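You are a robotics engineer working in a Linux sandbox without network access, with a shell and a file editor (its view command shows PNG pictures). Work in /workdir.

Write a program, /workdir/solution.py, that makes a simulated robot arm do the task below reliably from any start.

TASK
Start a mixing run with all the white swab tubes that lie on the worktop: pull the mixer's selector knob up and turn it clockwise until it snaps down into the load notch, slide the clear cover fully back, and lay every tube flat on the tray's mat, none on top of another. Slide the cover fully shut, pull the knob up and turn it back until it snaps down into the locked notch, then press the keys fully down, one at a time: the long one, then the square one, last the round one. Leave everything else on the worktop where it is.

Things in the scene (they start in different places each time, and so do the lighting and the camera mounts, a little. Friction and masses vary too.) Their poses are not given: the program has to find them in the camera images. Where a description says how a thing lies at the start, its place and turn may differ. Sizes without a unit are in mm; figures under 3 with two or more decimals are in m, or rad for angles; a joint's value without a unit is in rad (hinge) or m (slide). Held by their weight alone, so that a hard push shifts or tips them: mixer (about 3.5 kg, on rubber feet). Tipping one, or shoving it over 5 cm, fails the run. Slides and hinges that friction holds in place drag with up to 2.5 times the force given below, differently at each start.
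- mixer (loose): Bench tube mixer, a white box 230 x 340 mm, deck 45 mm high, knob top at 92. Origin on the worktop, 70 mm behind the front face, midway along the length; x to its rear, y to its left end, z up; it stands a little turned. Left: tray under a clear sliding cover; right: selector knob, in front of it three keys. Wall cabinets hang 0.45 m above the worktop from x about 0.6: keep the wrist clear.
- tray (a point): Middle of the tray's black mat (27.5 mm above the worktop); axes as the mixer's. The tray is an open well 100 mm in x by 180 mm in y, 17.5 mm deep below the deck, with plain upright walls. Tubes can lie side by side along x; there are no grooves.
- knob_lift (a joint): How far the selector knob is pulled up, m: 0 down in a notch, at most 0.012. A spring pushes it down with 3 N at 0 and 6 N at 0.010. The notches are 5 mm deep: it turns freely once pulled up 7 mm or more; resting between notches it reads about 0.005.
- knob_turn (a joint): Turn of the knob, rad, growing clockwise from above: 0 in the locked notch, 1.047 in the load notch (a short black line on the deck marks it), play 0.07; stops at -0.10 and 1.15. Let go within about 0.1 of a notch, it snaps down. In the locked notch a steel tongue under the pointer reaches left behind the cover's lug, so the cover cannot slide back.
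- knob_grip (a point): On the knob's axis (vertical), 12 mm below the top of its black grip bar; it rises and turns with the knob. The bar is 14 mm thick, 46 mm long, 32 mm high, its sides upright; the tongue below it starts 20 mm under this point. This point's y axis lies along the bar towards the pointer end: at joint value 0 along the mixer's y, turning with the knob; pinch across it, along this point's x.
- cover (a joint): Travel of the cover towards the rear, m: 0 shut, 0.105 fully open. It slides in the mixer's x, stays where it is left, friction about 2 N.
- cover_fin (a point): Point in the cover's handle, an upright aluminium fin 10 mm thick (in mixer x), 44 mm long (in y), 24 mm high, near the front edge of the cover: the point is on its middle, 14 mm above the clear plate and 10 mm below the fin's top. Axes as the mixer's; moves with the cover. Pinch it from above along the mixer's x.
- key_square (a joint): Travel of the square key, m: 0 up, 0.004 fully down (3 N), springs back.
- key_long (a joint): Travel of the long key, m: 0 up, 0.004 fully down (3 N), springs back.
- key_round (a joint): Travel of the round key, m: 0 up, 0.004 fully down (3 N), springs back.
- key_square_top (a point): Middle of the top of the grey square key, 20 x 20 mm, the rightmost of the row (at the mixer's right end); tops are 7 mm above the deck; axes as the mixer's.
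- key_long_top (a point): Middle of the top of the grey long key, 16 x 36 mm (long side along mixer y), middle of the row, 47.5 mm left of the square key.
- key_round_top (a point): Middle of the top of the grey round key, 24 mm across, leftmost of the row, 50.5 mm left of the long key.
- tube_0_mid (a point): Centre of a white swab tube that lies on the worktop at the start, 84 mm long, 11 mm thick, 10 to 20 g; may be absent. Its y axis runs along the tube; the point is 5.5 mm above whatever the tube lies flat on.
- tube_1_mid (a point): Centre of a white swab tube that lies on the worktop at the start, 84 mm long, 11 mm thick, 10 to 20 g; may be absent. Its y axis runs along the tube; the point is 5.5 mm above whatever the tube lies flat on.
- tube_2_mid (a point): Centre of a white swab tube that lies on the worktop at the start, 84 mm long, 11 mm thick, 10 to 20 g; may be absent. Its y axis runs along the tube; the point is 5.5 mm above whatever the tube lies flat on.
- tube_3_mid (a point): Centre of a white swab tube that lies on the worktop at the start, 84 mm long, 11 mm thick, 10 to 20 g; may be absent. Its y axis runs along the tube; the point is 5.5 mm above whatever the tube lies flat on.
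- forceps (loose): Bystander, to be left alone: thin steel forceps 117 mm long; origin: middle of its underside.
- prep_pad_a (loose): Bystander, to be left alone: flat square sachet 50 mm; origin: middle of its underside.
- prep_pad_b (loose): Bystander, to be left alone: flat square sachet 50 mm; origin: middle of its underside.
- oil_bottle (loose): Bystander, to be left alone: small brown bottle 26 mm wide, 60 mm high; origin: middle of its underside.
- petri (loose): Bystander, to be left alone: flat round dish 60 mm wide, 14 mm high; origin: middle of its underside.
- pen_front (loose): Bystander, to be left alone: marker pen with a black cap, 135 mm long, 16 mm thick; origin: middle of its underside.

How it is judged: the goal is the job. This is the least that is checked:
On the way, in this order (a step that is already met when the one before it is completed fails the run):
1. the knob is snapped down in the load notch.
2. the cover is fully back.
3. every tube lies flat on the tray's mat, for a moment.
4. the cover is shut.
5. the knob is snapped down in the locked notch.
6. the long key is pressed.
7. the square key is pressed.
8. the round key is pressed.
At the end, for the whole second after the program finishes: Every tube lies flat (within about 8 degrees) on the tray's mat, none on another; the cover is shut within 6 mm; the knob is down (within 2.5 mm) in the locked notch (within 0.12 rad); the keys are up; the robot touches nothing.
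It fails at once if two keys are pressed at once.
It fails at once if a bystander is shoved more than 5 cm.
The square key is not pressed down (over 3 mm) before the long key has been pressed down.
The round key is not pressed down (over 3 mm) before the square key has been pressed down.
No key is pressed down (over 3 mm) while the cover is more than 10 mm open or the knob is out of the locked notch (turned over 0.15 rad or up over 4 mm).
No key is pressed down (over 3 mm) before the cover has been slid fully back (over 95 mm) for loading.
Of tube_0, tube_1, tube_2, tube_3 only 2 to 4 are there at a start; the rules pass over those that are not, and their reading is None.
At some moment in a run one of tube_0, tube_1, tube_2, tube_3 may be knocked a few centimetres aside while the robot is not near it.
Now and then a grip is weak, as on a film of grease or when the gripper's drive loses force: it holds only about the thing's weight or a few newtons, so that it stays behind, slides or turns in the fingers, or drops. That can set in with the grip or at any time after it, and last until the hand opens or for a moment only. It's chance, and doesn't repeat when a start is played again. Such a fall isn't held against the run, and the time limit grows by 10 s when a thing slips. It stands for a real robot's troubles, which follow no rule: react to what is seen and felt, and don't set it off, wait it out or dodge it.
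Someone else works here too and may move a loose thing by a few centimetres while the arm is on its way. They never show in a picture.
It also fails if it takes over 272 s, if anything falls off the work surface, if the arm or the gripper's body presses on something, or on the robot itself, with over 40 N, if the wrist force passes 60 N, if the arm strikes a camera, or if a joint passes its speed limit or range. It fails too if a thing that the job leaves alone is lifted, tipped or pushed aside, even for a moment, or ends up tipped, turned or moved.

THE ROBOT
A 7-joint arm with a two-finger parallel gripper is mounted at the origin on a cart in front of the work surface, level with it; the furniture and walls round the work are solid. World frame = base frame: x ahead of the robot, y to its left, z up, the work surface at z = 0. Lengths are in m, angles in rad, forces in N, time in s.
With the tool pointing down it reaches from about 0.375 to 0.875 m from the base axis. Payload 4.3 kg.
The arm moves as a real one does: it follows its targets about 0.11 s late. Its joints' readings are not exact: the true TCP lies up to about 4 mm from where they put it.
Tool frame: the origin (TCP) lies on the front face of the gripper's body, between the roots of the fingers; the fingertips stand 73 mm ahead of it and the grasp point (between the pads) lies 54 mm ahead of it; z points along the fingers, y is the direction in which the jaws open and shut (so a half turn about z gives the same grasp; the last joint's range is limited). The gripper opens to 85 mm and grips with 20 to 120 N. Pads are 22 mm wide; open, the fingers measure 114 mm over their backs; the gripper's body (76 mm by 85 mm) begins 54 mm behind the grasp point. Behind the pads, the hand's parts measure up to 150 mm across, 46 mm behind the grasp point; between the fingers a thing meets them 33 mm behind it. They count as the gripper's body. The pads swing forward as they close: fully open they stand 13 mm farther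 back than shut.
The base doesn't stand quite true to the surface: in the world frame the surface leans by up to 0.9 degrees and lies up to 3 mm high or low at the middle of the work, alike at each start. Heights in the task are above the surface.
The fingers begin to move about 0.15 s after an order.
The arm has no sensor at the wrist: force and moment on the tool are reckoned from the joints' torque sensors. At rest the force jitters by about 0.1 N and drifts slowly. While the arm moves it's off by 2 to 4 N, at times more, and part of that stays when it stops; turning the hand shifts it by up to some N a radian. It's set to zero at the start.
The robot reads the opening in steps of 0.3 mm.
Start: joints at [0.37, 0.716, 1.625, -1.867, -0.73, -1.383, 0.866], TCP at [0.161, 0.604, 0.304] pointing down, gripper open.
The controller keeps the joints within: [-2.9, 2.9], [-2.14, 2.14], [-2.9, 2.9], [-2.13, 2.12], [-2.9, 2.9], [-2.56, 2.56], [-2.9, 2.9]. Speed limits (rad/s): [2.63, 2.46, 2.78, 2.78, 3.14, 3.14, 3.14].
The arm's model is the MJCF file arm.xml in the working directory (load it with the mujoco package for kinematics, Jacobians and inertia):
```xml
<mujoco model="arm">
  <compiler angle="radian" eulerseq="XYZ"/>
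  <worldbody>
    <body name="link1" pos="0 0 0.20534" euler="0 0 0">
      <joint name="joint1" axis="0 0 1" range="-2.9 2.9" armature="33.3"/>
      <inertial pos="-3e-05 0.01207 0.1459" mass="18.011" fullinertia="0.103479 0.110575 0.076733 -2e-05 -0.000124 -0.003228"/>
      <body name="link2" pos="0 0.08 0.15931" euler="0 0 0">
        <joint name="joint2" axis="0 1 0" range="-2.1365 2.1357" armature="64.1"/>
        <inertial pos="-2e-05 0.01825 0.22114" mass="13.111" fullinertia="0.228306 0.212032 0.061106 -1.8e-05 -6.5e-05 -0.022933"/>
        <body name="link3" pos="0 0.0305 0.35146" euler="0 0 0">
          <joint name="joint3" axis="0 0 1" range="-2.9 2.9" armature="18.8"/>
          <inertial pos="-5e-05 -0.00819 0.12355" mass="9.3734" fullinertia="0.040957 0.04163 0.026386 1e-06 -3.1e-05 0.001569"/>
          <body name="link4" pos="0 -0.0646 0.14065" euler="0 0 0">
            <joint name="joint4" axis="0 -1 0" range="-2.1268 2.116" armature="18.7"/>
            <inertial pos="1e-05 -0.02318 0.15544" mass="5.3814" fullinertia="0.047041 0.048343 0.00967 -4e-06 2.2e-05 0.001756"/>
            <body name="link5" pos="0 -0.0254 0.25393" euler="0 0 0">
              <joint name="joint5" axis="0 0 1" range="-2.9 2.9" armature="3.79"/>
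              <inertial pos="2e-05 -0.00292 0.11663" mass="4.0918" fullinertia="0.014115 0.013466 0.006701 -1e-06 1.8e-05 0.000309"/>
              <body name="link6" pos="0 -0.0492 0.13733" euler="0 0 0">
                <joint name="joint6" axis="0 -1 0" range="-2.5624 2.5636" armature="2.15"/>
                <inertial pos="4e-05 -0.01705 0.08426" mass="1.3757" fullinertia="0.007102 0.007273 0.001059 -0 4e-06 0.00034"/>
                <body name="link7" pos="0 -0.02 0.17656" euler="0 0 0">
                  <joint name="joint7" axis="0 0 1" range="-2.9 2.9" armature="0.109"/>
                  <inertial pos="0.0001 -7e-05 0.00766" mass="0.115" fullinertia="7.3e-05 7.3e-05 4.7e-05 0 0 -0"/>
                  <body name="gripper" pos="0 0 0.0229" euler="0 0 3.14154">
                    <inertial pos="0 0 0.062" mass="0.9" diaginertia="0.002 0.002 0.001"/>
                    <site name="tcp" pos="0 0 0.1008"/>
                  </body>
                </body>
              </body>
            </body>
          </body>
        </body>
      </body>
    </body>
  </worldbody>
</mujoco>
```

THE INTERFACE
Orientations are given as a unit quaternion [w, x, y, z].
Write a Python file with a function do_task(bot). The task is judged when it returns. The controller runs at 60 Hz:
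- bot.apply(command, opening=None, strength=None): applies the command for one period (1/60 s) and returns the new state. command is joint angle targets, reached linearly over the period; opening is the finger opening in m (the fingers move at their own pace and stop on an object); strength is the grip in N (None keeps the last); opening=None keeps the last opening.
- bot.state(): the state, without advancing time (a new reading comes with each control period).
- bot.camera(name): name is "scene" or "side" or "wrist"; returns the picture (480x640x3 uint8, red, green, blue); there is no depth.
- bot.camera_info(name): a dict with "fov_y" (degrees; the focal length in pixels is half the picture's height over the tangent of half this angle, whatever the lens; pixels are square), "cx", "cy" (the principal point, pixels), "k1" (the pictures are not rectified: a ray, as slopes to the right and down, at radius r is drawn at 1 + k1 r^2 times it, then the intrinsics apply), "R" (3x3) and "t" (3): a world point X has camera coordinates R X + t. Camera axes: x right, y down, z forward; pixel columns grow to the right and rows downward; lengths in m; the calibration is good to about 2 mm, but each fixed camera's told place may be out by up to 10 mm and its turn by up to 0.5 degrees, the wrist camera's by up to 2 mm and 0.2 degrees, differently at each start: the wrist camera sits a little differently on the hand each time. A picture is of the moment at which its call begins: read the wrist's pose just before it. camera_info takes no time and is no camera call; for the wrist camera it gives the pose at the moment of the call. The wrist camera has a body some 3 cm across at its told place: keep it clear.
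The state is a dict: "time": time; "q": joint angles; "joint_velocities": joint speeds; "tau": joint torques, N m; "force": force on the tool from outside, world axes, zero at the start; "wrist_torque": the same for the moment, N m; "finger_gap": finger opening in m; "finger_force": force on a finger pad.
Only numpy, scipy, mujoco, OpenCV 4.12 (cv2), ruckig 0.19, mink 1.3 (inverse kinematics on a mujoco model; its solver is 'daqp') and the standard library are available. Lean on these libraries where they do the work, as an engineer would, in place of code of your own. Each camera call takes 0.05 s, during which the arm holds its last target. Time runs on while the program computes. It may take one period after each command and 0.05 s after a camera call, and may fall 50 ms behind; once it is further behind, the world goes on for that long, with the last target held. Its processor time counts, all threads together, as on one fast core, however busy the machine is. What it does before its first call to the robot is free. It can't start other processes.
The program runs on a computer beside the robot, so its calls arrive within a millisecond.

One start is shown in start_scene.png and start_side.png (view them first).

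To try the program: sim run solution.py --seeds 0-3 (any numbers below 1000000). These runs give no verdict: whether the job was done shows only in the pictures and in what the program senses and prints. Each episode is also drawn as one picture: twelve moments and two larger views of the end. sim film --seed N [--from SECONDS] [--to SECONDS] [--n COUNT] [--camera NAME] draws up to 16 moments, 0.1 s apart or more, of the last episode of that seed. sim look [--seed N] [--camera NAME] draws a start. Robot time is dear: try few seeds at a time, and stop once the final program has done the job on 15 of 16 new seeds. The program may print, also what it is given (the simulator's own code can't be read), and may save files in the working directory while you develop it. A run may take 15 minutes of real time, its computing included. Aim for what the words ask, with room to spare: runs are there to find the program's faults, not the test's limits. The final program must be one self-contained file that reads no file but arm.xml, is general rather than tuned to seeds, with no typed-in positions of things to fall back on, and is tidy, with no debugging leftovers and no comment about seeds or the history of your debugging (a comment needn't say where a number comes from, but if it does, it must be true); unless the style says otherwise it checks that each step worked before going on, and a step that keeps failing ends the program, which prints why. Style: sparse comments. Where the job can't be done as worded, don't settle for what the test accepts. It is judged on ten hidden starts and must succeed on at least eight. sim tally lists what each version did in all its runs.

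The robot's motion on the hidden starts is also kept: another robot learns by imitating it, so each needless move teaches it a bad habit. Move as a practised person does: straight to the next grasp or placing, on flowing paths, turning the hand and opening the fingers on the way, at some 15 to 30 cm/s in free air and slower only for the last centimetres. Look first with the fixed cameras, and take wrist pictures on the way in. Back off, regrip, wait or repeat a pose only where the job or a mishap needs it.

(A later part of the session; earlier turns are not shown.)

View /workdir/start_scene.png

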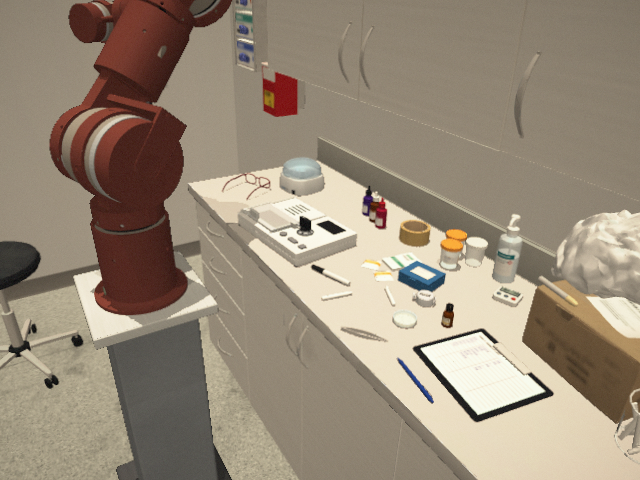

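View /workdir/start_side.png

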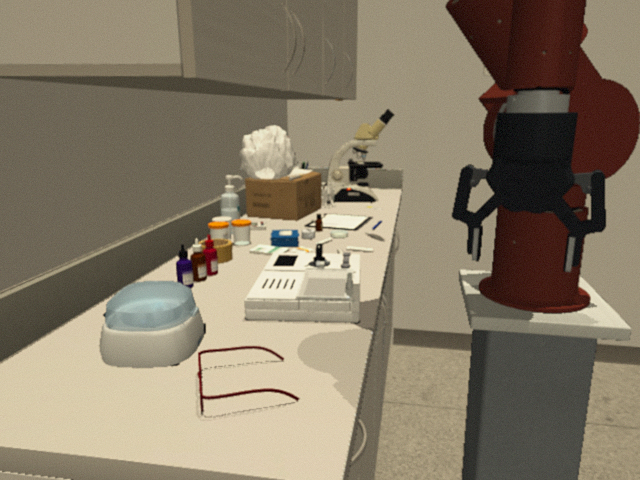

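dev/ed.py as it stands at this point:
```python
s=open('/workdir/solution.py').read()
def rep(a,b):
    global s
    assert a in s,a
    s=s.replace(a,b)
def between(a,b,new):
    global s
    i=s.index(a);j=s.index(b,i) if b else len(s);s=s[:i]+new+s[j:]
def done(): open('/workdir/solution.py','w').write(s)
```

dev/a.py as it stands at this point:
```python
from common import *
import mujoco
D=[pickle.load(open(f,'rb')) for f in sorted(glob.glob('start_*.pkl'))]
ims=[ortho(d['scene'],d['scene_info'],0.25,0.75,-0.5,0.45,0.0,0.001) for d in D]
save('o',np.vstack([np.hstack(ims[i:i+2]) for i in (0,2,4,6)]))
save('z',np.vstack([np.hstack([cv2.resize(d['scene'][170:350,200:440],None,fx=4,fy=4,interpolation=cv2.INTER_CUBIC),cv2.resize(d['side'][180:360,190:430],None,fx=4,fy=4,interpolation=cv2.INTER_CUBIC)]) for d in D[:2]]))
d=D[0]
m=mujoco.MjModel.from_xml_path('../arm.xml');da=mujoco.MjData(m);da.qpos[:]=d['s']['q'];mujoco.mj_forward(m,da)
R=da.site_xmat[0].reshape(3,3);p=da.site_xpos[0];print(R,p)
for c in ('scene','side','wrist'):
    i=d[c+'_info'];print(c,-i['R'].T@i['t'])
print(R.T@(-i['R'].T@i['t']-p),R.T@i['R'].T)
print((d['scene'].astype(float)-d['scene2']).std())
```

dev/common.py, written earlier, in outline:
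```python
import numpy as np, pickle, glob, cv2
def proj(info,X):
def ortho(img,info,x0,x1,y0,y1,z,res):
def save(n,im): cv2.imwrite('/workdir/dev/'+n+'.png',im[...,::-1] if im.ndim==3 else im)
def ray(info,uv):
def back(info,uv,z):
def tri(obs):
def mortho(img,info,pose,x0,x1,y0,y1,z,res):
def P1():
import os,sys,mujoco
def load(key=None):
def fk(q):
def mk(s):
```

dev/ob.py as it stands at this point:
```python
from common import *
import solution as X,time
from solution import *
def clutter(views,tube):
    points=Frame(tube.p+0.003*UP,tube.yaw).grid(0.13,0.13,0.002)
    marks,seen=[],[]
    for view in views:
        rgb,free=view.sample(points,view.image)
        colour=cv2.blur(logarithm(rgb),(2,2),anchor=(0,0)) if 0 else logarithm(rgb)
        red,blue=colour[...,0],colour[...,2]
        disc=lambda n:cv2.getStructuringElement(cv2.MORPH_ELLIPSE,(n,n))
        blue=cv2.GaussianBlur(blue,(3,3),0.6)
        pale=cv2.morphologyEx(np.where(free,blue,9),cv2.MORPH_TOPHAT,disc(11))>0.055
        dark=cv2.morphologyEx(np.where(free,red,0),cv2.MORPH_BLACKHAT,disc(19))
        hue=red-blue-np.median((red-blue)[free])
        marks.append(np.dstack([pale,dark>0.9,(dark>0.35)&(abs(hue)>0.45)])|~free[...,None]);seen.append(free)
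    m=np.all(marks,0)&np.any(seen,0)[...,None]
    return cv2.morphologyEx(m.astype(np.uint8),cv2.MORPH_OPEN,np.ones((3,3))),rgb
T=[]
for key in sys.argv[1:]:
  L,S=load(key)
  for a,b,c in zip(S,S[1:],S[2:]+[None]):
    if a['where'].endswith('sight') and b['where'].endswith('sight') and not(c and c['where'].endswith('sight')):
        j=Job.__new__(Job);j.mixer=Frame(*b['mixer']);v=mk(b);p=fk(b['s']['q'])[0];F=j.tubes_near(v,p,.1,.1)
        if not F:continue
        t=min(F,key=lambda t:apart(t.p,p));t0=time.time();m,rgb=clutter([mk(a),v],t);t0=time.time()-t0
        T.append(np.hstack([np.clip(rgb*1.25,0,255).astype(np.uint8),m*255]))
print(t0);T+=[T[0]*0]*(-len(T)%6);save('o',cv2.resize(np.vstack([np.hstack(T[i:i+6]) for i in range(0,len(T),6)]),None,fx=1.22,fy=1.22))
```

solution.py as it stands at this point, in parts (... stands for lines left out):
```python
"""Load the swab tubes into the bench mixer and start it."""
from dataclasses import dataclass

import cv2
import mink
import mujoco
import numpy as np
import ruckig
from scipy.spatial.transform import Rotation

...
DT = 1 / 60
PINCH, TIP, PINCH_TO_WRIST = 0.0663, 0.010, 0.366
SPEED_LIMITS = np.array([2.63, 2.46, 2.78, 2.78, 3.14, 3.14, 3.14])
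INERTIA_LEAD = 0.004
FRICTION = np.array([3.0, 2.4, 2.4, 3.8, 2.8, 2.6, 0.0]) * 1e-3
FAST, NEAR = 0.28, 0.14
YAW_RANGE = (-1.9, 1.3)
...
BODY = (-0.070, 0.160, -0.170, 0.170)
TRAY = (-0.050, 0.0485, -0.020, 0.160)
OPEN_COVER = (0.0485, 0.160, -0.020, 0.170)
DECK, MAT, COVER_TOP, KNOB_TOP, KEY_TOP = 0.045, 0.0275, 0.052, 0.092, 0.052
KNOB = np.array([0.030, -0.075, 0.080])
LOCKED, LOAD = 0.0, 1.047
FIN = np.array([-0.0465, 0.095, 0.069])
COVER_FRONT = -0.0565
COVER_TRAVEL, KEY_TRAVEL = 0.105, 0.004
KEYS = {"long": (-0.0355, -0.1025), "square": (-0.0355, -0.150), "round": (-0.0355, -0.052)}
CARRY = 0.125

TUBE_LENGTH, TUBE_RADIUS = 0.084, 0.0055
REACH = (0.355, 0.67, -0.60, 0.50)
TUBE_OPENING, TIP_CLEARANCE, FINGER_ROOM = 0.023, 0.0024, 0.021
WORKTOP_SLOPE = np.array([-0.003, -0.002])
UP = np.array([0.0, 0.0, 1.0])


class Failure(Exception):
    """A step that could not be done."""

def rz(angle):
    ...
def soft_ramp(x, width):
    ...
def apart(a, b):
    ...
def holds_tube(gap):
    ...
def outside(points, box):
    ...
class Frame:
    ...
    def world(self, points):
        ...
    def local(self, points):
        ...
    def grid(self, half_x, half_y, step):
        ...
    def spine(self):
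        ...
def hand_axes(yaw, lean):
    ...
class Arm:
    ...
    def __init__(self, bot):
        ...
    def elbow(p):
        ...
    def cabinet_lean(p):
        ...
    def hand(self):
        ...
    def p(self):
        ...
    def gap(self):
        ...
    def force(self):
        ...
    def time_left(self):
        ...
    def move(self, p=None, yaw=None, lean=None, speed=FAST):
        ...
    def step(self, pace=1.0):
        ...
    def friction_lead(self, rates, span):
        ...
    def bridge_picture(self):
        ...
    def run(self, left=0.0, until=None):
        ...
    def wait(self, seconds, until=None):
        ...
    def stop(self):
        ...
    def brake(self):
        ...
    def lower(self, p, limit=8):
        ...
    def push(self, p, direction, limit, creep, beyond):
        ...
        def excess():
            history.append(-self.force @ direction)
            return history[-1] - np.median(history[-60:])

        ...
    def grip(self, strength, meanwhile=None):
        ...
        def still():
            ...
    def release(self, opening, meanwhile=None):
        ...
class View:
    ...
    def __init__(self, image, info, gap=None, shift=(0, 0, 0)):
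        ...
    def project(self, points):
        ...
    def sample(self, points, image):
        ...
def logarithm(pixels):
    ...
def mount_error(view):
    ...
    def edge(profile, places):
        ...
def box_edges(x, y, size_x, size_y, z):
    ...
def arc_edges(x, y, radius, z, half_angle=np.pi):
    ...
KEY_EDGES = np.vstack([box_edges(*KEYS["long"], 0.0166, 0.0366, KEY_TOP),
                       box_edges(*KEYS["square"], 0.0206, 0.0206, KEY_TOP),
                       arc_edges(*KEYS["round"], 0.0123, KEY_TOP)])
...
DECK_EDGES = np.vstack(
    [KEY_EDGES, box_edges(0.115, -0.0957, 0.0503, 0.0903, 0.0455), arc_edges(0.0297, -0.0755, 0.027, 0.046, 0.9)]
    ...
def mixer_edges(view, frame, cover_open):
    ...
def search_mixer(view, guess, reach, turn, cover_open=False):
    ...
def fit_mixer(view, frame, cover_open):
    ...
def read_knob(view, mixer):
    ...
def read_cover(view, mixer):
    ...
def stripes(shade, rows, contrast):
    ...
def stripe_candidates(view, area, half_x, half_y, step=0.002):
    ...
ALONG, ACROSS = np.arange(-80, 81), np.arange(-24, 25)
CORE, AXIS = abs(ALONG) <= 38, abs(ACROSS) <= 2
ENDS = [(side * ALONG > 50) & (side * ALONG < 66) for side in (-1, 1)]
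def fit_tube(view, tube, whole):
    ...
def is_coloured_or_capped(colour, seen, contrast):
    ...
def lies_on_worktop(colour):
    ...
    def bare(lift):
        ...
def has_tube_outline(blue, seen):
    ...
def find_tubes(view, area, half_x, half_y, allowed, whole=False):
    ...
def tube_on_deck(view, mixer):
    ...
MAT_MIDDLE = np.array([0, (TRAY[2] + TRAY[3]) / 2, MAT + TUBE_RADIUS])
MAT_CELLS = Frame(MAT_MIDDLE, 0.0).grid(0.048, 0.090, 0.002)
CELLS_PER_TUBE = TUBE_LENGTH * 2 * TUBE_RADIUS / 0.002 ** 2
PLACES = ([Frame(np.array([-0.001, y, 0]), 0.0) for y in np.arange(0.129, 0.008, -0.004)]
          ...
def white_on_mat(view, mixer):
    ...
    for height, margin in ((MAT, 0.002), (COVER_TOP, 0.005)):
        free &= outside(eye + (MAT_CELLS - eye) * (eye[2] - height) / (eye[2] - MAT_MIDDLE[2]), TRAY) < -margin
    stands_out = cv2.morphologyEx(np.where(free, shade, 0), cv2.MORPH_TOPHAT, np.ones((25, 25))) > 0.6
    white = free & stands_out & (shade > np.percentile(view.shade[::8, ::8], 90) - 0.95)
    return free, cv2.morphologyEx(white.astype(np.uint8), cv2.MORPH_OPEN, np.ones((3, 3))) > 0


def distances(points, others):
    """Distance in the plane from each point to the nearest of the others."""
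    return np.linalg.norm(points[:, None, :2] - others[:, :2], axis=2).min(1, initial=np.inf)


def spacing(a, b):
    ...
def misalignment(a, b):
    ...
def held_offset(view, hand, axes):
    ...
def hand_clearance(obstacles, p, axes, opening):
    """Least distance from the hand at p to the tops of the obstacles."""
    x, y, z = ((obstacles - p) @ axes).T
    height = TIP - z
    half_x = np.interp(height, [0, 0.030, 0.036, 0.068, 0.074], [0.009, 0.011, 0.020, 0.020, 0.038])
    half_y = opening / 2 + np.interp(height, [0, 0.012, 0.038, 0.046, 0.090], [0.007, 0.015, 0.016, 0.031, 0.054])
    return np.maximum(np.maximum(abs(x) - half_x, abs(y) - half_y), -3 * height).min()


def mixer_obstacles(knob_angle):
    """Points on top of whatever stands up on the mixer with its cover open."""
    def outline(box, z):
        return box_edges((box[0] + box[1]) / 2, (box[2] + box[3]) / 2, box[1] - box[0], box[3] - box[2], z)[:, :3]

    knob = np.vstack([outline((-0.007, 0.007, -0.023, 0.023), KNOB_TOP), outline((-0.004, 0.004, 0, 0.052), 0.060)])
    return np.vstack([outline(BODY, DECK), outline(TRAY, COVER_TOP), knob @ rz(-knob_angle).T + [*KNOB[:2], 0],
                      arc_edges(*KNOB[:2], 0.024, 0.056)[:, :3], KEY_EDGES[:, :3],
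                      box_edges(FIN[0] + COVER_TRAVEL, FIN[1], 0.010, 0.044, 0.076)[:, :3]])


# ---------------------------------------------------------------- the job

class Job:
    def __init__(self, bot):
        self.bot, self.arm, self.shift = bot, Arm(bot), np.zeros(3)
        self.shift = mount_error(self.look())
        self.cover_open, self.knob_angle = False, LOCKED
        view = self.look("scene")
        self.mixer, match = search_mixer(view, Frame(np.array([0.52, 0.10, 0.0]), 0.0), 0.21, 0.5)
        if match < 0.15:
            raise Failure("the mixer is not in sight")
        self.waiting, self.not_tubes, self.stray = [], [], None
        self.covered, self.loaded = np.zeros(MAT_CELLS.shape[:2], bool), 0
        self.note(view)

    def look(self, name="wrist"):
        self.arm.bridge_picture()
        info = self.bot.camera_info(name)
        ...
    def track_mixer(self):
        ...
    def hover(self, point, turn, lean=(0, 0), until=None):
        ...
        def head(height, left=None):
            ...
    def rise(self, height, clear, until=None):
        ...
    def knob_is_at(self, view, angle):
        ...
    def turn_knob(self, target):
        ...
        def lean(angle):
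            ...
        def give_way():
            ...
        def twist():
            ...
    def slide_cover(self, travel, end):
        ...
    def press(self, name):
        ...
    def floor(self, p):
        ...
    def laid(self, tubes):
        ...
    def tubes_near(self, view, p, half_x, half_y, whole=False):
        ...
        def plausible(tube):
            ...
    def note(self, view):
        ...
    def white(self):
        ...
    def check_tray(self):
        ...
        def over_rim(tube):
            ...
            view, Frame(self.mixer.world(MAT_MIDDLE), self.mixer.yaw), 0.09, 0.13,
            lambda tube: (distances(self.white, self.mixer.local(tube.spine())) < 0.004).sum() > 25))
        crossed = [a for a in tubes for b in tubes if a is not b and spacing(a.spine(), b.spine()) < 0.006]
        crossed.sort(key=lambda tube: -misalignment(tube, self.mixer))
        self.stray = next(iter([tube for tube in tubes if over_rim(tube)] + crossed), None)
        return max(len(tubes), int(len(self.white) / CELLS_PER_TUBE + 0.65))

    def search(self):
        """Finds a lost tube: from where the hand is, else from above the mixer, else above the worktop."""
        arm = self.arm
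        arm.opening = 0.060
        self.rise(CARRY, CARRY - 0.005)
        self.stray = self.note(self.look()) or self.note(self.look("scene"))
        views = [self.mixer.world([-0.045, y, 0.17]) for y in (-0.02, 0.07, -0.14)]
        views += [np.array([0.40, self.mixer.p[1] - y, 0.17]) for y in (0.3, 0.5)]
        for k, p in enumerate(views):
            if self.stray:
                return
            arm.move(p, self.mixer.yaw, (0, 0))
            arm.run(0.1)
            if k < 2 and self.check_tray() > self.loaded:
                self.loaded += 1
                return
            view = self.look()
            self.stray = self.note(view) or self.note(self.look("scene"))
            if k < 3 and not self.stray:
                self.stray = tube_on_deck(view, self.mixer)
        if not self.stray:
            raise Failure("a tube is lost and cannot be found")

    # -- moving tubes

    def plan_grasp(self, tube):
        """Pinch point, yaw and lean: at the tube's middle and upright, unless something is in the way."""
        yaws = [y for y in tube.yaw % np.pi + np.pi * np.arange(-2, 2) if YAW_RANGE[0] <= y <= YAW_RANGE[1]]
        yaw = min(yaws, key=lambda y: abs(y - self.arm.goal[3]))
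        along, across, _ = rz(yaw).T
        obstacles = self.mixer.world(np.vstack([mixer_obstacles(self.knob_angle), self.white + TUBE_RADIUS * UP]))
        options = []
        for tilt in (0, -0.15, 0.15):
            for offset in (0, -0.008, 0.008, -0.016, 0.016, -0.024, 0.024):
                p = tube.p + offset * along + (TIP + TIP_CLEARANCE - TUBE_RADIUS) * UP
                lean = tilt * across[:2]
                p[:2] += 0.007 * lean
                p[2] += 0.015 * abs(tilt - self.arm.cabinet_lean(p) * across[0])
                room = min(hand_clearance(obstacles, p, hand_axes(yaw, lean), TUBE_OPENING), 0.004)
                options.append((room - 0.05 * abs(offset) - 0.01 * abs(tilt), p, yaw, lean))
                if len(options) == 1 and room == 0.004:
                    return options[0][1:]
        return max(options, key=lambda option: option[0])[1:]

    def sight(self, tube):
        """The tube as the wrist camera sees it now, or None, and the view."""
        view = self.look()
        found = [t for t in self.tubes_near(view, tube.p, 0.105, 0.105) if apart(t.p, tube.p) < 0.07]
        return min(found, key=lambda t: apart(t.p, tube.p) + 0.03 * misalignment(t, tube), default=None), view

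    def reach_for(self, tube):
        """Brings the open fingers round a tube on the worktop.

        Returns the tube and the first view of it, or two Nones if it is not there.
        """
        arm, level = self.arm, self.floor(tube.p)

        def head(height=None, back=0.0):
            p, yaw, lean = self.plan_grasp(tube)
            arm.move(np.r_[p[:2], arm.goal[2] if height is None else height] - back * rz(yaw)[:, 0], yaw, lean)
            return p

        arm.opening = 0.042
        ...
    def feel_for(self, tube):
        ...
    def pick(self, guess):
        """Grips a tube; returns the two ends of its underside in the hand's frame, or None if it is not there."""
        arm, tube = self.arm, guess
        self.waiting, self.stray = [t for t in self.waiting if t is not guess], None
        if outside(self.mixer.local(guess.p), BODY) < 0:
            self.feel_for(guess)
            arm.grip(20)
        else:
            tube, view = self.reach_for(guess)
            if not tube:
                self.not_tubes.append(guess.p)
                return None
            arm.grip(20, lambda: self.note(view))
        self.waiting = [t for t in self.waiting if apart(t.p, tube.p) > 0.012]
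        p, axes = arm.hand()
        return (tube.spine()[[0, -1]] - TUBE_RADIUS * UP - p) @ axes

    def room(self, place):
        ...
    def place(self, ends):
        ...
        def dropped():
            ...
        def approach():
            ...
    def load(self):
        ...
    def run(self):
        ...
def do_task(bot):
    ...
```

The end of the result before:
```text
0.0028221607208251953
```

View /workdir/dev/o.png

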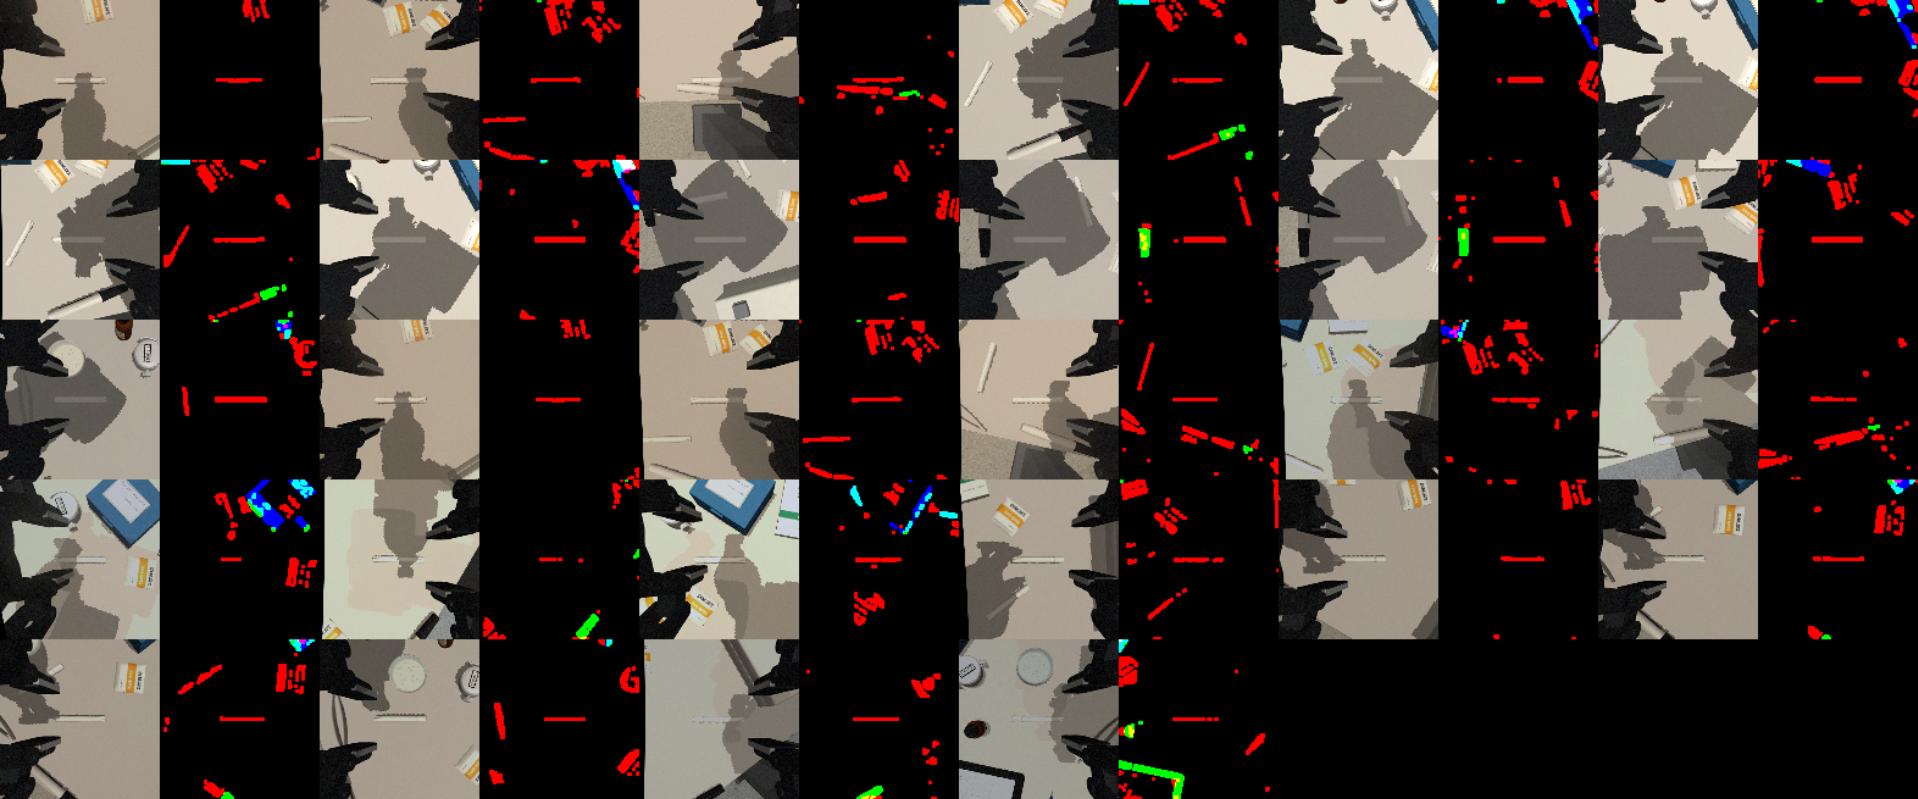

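```bash
cd /workdir/dev && cat > e4.py <<'E'
from ed import *
rep('''def mixer_obstacles(''','''def dish_cells(shade, free, radius):
    """The cells of a raster that are covered by the best round outline of this radius, if it is clear."""
    gy, gx = np.gradient(shade)
    angles, score = np.arange(0, np.pi, np.pi / 12), np.zeros(shade.shape)
    for c, s in zip(np.cos(angles), np.sin(angles)):
        edge = np.clip((abs(gx * c + gy * s) - 2 * abs(gy * c - gx * s)) / 0.02, 0, 1) * free
        edge = cv2.blur(cv2.dilate(edge, np.ones((2, 2))), (2, 2), anchor=(0, 0))
        score += sum(np.roll(edge, (round(r * s), round(r * c)), (0, 1)) for r in (-radius, radius))
    _, top, _, centre = cv2.minMaxLoc(score / (2 * len(angles)))
    dish_cells.top = top
    return cv2.circle(np.zeros(shade.shape, np.uint8), centre, radius, int(top > 0.5), -1) > 0


def clutter(views, tube):
    """Points on top of what lies around a tube. Two views tell things from the hand's moving shadow."""
    def disc(cells):
        return cv2.getStructuringElement(cv2.MORPH_ELLIPSE, (cells, cells))

    def cleaned(mask):
        return cv2.dilate(cv2.erode(mask.astype(np.uint8), np.ones((3, 3))), disc(5)) > 0

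    points = Frame(tube.p + 0.003 * UP, tube.yaw).grid(HX, HY, 0.002)
    marked, seen, dish, tall = True, False, False, False
    for view in views:
        rgb, free = view.sample(points, view.image)
        red, _, blue = cv2.split(cv2.GaussianBlur(logarithm(rgb), (3, 3), 0.6))
        pale = cv2.morphologyEx(np.where(free, blue, 9), cv2.MORPH_TOPHAT, disc(11))
        dark = cv2.morphologyEx(np.where(free, red, 0), cv2.MORPH_BLACKHAT, disc(19))
        coloured = abs(red - blue - np.median(red - blue)) > 0.4
        marked &= (pale > 0.055) | (dark > 0.9) | ~free
        seen |= free
        dish |= dish_cells(blue, free, 15)
        tall |= free & (dark > 0.4) & coloured
    heights = np.maximum(LOW_THING * (cleaned(marked & seen) | dish), TALL_THING * cleaned(tall))
    heights[outside(tube.local(points), (-0.048, 0.048, -0.007, 0.007)) < 0] = 0
    clutter.h = heights, rgb
    points[..., 2] = tube.p[2] - TUBE_RADIUS + heights
    return points[heights > 0]


def mixer_obstacles(''')
rep("WORKTOP_SLOPE = ","LOW_THING, TALL_THING = 0.014, 0.060\nHX=HY=.13\nWORKTOP_SLOPE = ")
done()
E
python e4.py && python - <<'E'
s=open('ob.py').read()
s=s[:s.index('def clutter')]+s[s.index('T=[]\n'):]
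s=s.replace("m,rgb=clutter([mk(a),v],t);","clutter([mk(a),v],t);h,rgb=clutter.h;m=np.uint8(np.dstack([h>0,h>.02,h*0]));cv2.putText(m,'%.2f'%dish_cells.top,(0,12),0,.45,(1,1,1));")
open('ob.py','w').write(s)
E
python ob.py e1 e3 d3 o4702155 o4898421 4804404 4819787 4757494 4760730
```

View /workdir/dev/o.png

```text
0.006724834442138672
```

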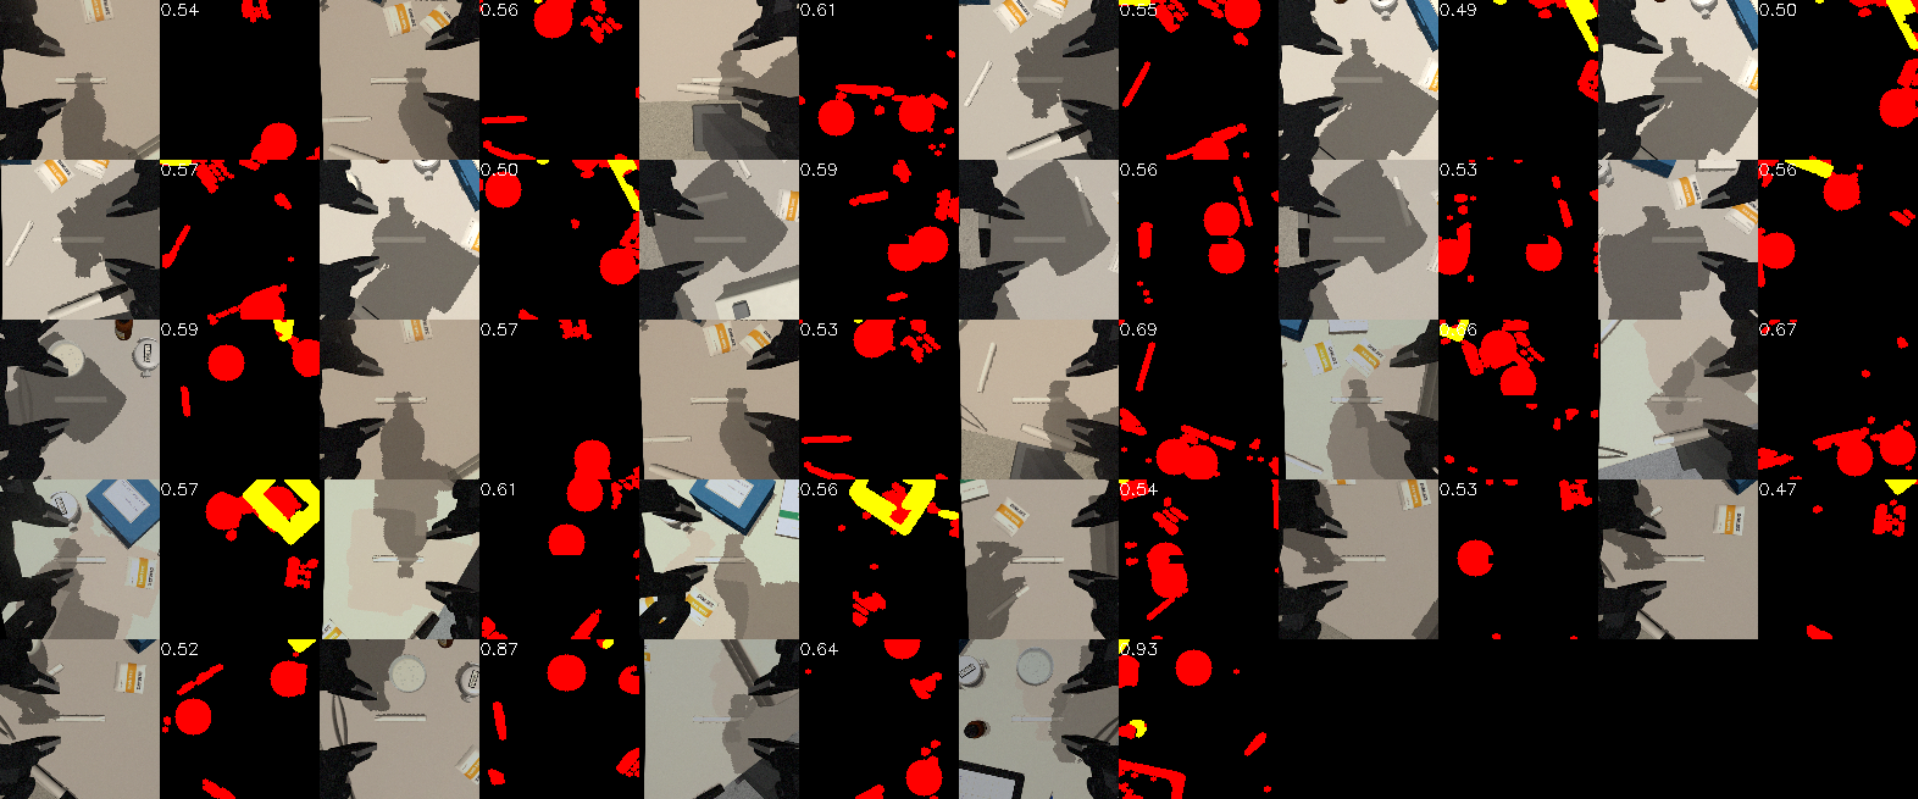

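```bash
cd /workdir/dev && cat > e5.py <<'E'
from ed import *
between("def dish_cells(","def clutter(",'''def dish_cells(rasters, radius):
    """The cells within a round outline of this radius that shows in all the rasters, if there is one."""
    slopes = [(*np.gradient(shade), free) for shade, free in rasters]
    seen = np.any([free for _, free in rasters], 0)
    angles, score = np.arange(0, np.pi, np.pi / 12), np.zeros(seen.shape)
    for c, s in zip(np.cos(angles), np.sin(angles)):
        edge = np.where(seen, 1, 0.3)
        for gy, gx, free in slopes:
            radial = np.clip((abs(gx * c + gy * s) - 2 * abs(gy * c - gx * s)) / 0.02, 0, 1)
            edge = np.minimum(edge, cv2.dilate(radial, np.ones((3, 3))) + ~free)
        score += sum(np.roll(edge, (round(r * s), round(r * c)), (0, 1)) for r in (-radius, radius))
    _, top, _, centre = cv2.minMaxLoc(score / (2 * len(angles)))
    dish_cells.top = top
    return cv2.circle(np.zeros(seen.shape, np.uint8), centre, radius, int(top > 0.72), -1) > 0


''')
rep("marked, seen, dish, tall = True, False, False, False","marked, seen, tall, rasters = True, False, False, []")
rep("        dish |= dish_cells(blue, free, 15)\n","")
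rep("& coloured\n","& coloured\n        rasters.append((blue, free))\n")
rep("    heights = np.maximum(LOW_THING * (cleaned(marked & seen) | dish), TALL_THING * cleaned(tall))\n","""    low = cleaned(marked & seen) | dish_cells(rasters, 15)
    heights = np.maximum(LOW_THING * low, TALL_THING * cleaned(tall))
""")
done()
E
python e5.py && python ob.py e1 e3 d3 o4702155 o4898421 4804404 4819787 4757494 4760730
```

View /workdir/dev/o.png

```text
0.00661921501159668
```

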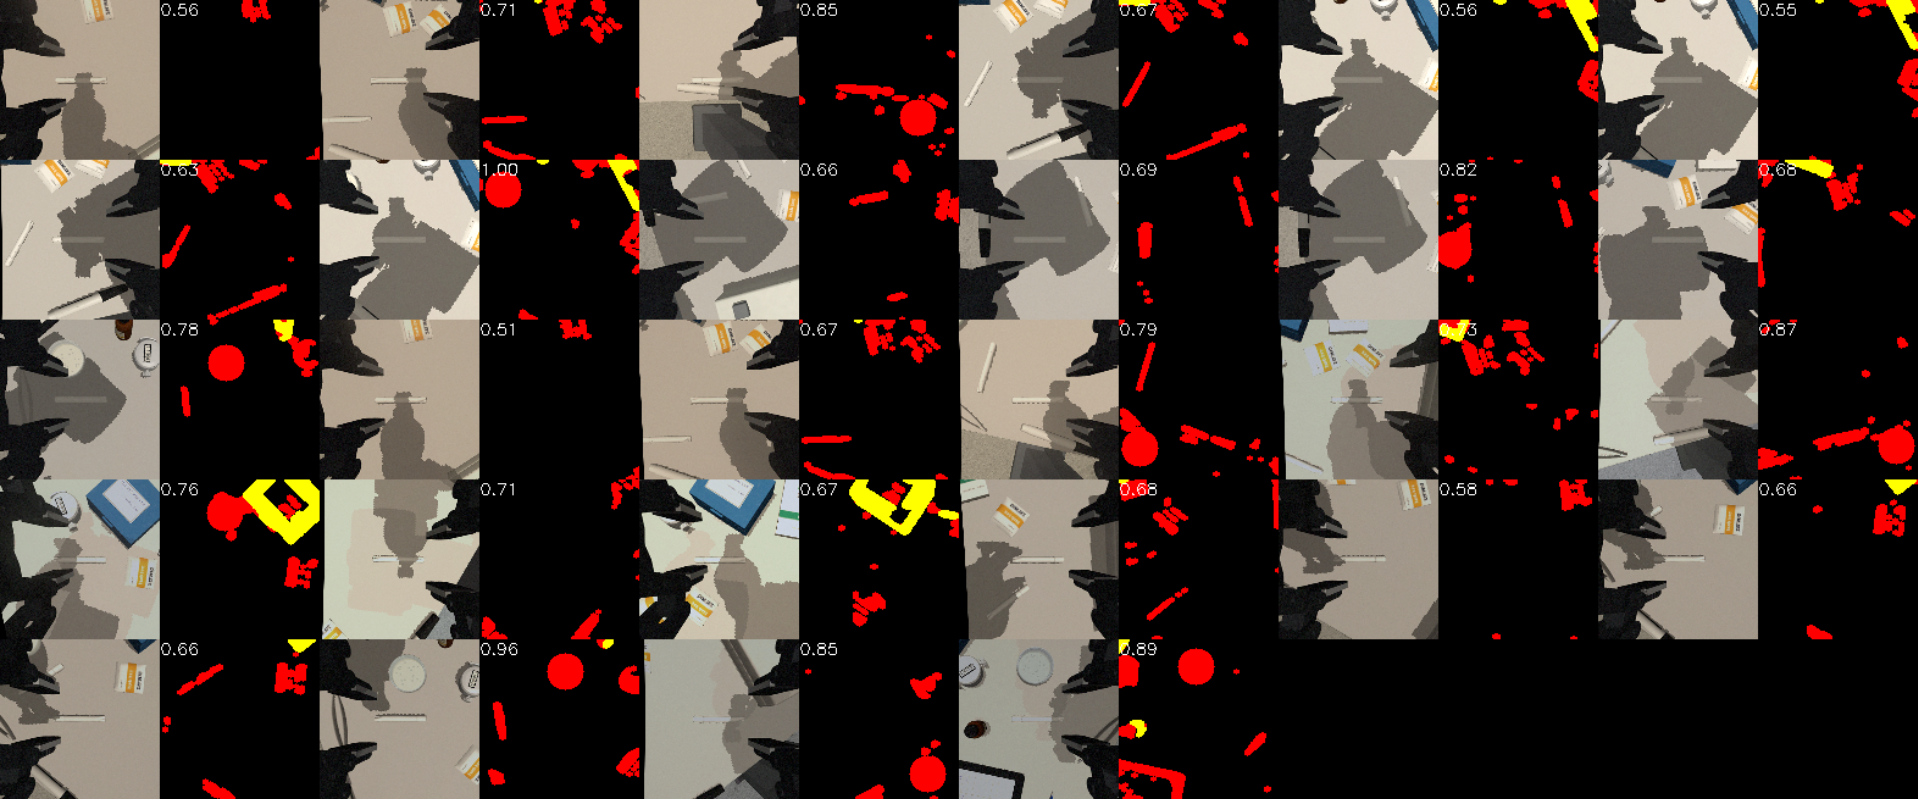

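```bash
cd /workdir/dev && cat > e6.py <<'E'
from ed import *
rep('''    _, top, _, centre = cv2.minMaxLoc(score / (2 * len(angles)))
    dish_cells.top = top
    return cv2.circle(np.zeros(seen.shape, np.uint8), centre, radius, int(top > 0.72), -1) > 0
''','''    centres = (score > 0.74 * 2 * len(angles)) & (score == cv2.dilate(score, np.ones((9, 9))))
    return cv2.dilate(centres.astype(np.uint8), disc(2 * radius + 1)) > 0
''')
rep('''    def disc(cells):
        return cv2.getStructuringElement(cv2.MORPH_ELLIPSE, (cells, cells))

''','')
rep('''def dish_cells(rasters, radius):
    """The cells within a round outline of this radius that shows in all the rasters, if there is one."""''','''def disc(cells):
    return cv2.getStructuringElement(cv2.MORPH_ELLIPSE, (cells, cells))


def dish_cells(rasters, radius):
    """The cells within round outlines of this radius that show in all the rasters."""''')
rep("grid(HX, HY, 0.002)","grid(0.11, 0.10, 0.002)");rep("HX=HY=.13\n","");rep("    clutter.h = heights, rgb\n","")
rep("    return points[heights > 0]\n","    return points[heights > cv2.erode(heights, np.ones((3, 3)))]\n")
rep("return history[-1] - np.median(history[-60:])","return history[-1] - max(np.median(history[-60:]), -4)")
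rep("TUBE_OPENING, TIP_CLEARANCE, FINGER_ROOM = 0.023, 0.0024, 0.021","TUBE_OPENING, TIGHT_OPENING = 0.023, 0.015\nTIP_CLEARANCE, FINGER_ROOM = 0.0024, 0.021")
rep("from dataclasses import dataclass\n","from dataclasses import dataclass\nfrom itertools import product\n")
rep('''def distances(points''','''def tube_on_rim(covered):
    """A tube of which only a part lies over the mat, in the mixer's frame."""
    count, labels = cv2.connectedComponents(covered.astype(np.uint8))
    for piece in (MAT_CELLS[labels == k] for k in range(1, count)):
        if len(piece) > CELLS_PER_TUBE / 5:
            middle = piece.mean(0)
            axis = np.linalg.svd(piece - middle, full_matrices=False)[2][0]
            along = (piece - middle) @ axis
            inner = min((along.min(), along.max()), key=lambda end: outside(middle + end * axis, TRAY))
            if outside(middle + inner * axis, TRAY) < -0.012:
                middle += (inner - np.sign(inner) * TUBE_LENGTH / 2) * axis
            if np.ptp(along) < 0.8 * TUBE_LENGTH:
                return Frame(middle, np.arctan2(axis[1], axis[0]))
    return None


def distances(points''')
rep('''            if k < 2 and self.check_tray() > self.loaded:
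                self.loaded += 1
                return
''','''            if k < 2 and self.found_in_tray():
                self.loaded += 1
                return
''')
rep('''    def search(self):''','''    def found_in_tray(self):
        gained = self.check_tray() > self.loaded
        if not self.stray and (tube := tube_on_rim(self.covered)):
            self.stray, = self.laid([Frame(self.mixer.world(tube.p), self.mixer.yaw + tube.yaw)])
        return gained or self.stray is not None

    def search(self):''')
between("    def plan_grasp(","    def sight(",'''    def plan_grasp(self, tube, around=np.zeros((0, 3))):
        """At the tube's middle, upright and with the fingers well open, unless something is in the way."""
        yaws = [y for y in tube.yaw % np.pi + np.pi * np.arange(-2, 2) if YAW_RANGE[0] <= y <= YAW_RANGE[1]]
        yaw = min(yaws, key=lambda y: abs(y - self.arm.goal[3]))
        along, across, _ = rz(yaw).T
        obstacles = np.vstack([around, self.mixer.world(mixer_obstacles(self.knob_angle))])
        obstacles = obstacles[distances(obstacles, tube.p[None]) < 0.11]
        best = (-np.inf, None)
        for opening, tilt, offset in product((TUBE_OPENING, TIGHT_OPENING), (0, -0.2, 0.2),
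                                             (0, -0.007, 0.007, -0.014, 0.014, -0.021, 0.021, -0.028, 0.028)):
            ample = 0.004 if opening == TUBE_OPENING else 0.001
            cost = 0.05 * abs(offset) + 0.007 * abs(tilt)
            if ample - cost > best[0]:
                lean = tilt * across
                p = tube.p + offset * along + (TIP + TIP_CLEARANCE - TUBE_RADIUS) * UP + 0.007 * lean
                p[2] += 0.015 * abs(tilt - self.arm.cabinet_lean(p) * across[0])
                room = min(hand_clearance(obstacles, p, hand_axes(yaw, lean), opening), ample)
                if room - cost > best[0]:
                    best = (room - cost, Grasp(p, yaw, lean[:2], opening, tight=room < 0.002))
        return best[1]

''')
rep("-3 * height).min()","-3 * height).min(initial=np.inf)")
rep('''# ---------------------------------------------------------------- the job

''','''# ---------------------------------------------------------------- the job

@dataclass
class Grasp:
    p: np.ndarray
    yaw: float
    lean: np.ndarray
    opening: float
    tight: bool


''')
between("        def head(height=None, back=0.0):","    def pick(",'''        def head(grasp, height=None, back=0.0):
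            p = np.r_[grasp.p[:2], arm.goal[2] if height is None else height]
            arm.move(p - back * rz(grasp.yaw)[:, 0], grasp.yaw, grasp.lean)

        arm.opening, grasp = 0.042, self.plan_grasp(tube)
        # Coming in a little behind the tube keeps it clear of the fingers in the picture.
        way = tube.p[:2] - arm.goal[:2]
        behind = 0.03 * (way @ rz(grasp.yaw)[:2, 0] > -0.6 * np.linalg.norm(way))
        for height, back, left in ((CARRY, behind, 0.42), (CARRY, behind, 0.22), (CARRY, 0.04, 0), (0.105, 0, 0)):
            head(grasp, height, back)
            arm.run(left)
            seen, first_view = self.sight(tube)
            if seen:
                break
        else:
            return None, None
        tube, grasp = seen, self.plan_grasp(seen)
        head(grasp)
        arm.run(0.7)
        arm.move(grasp.p, speed=NEAR)
        arm.run(0, lambda: arm.pose[2] < level + 0.094)
        for _ in range(3):
            seen, view = self.sight(tube)
            tube, before = seen or tube, grasp
            grasp = self.plan_grasp(tube, clutter([first_view, view], tube))
            change = max(apart(before.p, grasp.p) / 0.015, misalignment(before, grasp) / 0.3)
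            if change < 1 and not grasp.tight and np.allclose(before.lean, grasp.lean, atol=0.1):
                break
            arm.brake()
            head(grasp, max(arm.goal[2], level + 0.075))
            arm.run(0.25)
            if change < 1:
                break
        if grasp.tight:
            self.feel_down(grasp, grasp.p[2] + LOW_THING + 0.002)
        else:
            arm.opening = grasp.opening
            head(grasp)
            arm.lower(grasp.p)
        return tube, first_view

    def feel_down(self, grasp, height):
        """Creeps the last way down from a height and stops at the first touch."""
        arm = self.arm
        arm.opening = grasp.opening
        if arm.push(np.r_[grasp.p[:2], height], -UP, 3, 0.007, height - grasp.p[2]):
            arm.goal[2] += 0.001
        arm.touching = False

    def reach_on_mixer(self, tube):
        """Brings the open fingers round a tube on the mixer, where little is sure about its height."""
        own = distances(self.white, self.mixer.local(tube.spine())) < 0.009
        self.loaded -= int(own.sum() > 25)
        self.covered[self.covered.copy()] = ~own
        grasp = self.plan_grasp(tube, self.mixer.world(self.white + TUBE_RADIUS * UP))
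        self.arm.move(np.r_[grasp.p[:2], CARRY], grasp.yaw, grasp.lean)
        self.arm.run(0.3)
        self.feel_down(grasp, max(grasp.p[2], self.mixer.p[2] + DECK + TIP) + 0.012)

''')
rep("self.feel_for(guess)","self.reach_on_mixer(guess)")
done()
E
python e6.py && cat > pg.py <<'E'
from common import *
from solution import *
import time,types
for key in sys.argv[1:]:
  L,S=load(key)
  for a,b,c in zip(S,S[1:],S[2:]+[None]):
    if a['where'].endswith('sight') and b['where'].endswith('sight') and not(c and c['where'].endswith('sight')):
        j=Job.__new__(Job);j.mixer=Frame(*b['mixer']);j.knob_angle=LOAD;j.arm=types.SimpleNamespace(goal=b['s'] and np.zeros(7),cabinet_lean=Arm.cabinet_lean);v=mk(b);p=fk(b['s']['q'])[0];F=j.tubes_near(v,p,.1,.1)
        if not F:continue
        t=min(F,key=lambda t:apart(t.p,p));t0=time.time();g=j.plan_grasp(t,clutter([mk(a),v],t));t0=time.time()-t0
        print(key,'%.1f off %.0f'%(b['s']['time'],1e3*apart(g.p,t.p)),g.lean.round(2),g.opening,g.tight,'%.0fms'%(t0*1e3))
E
python pg.py e1 e3 d3 o4702155 o4898421 4804404 4819787 4757494 4760730 | grep -v "off 0 .*0.023 False"; python - <<'E'
from common import *
from solution import *
for key in('e1','e3','d3','o4804404'):
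  L,S=load(key)
  for s in S:
    if 'search' in s['where'] and 'track' in s['where']:
        v=mk(s);m=fit_mixer(v,Frame(*s['mixer']),True)
        if m: t=tube_on_rim(white_on_mat(v,m)[1]);print(key,round(s['s']['time'],1),t and (t.p.round(3),round(t.yaw,2)))
E
```

```text
e1 41.8 off 28 [0.2  0.01] 0.015 True 7ms
4819787 21.7 off 28 [-0.  0.] 0.023 False 7ms
e1 16.9 None
e1 23.7 None
e1 39.3 (array([-0.031, -0.008,  0.033]), np.float64(-0.34))
e3 17.1 None
e3 31.6 None
e3 50.6 None
d3 17.6 None
d3 23.8 None
d3 24.9 None
d3 26.4 None
d3 27.7 None
o4804404 44.8 None
```

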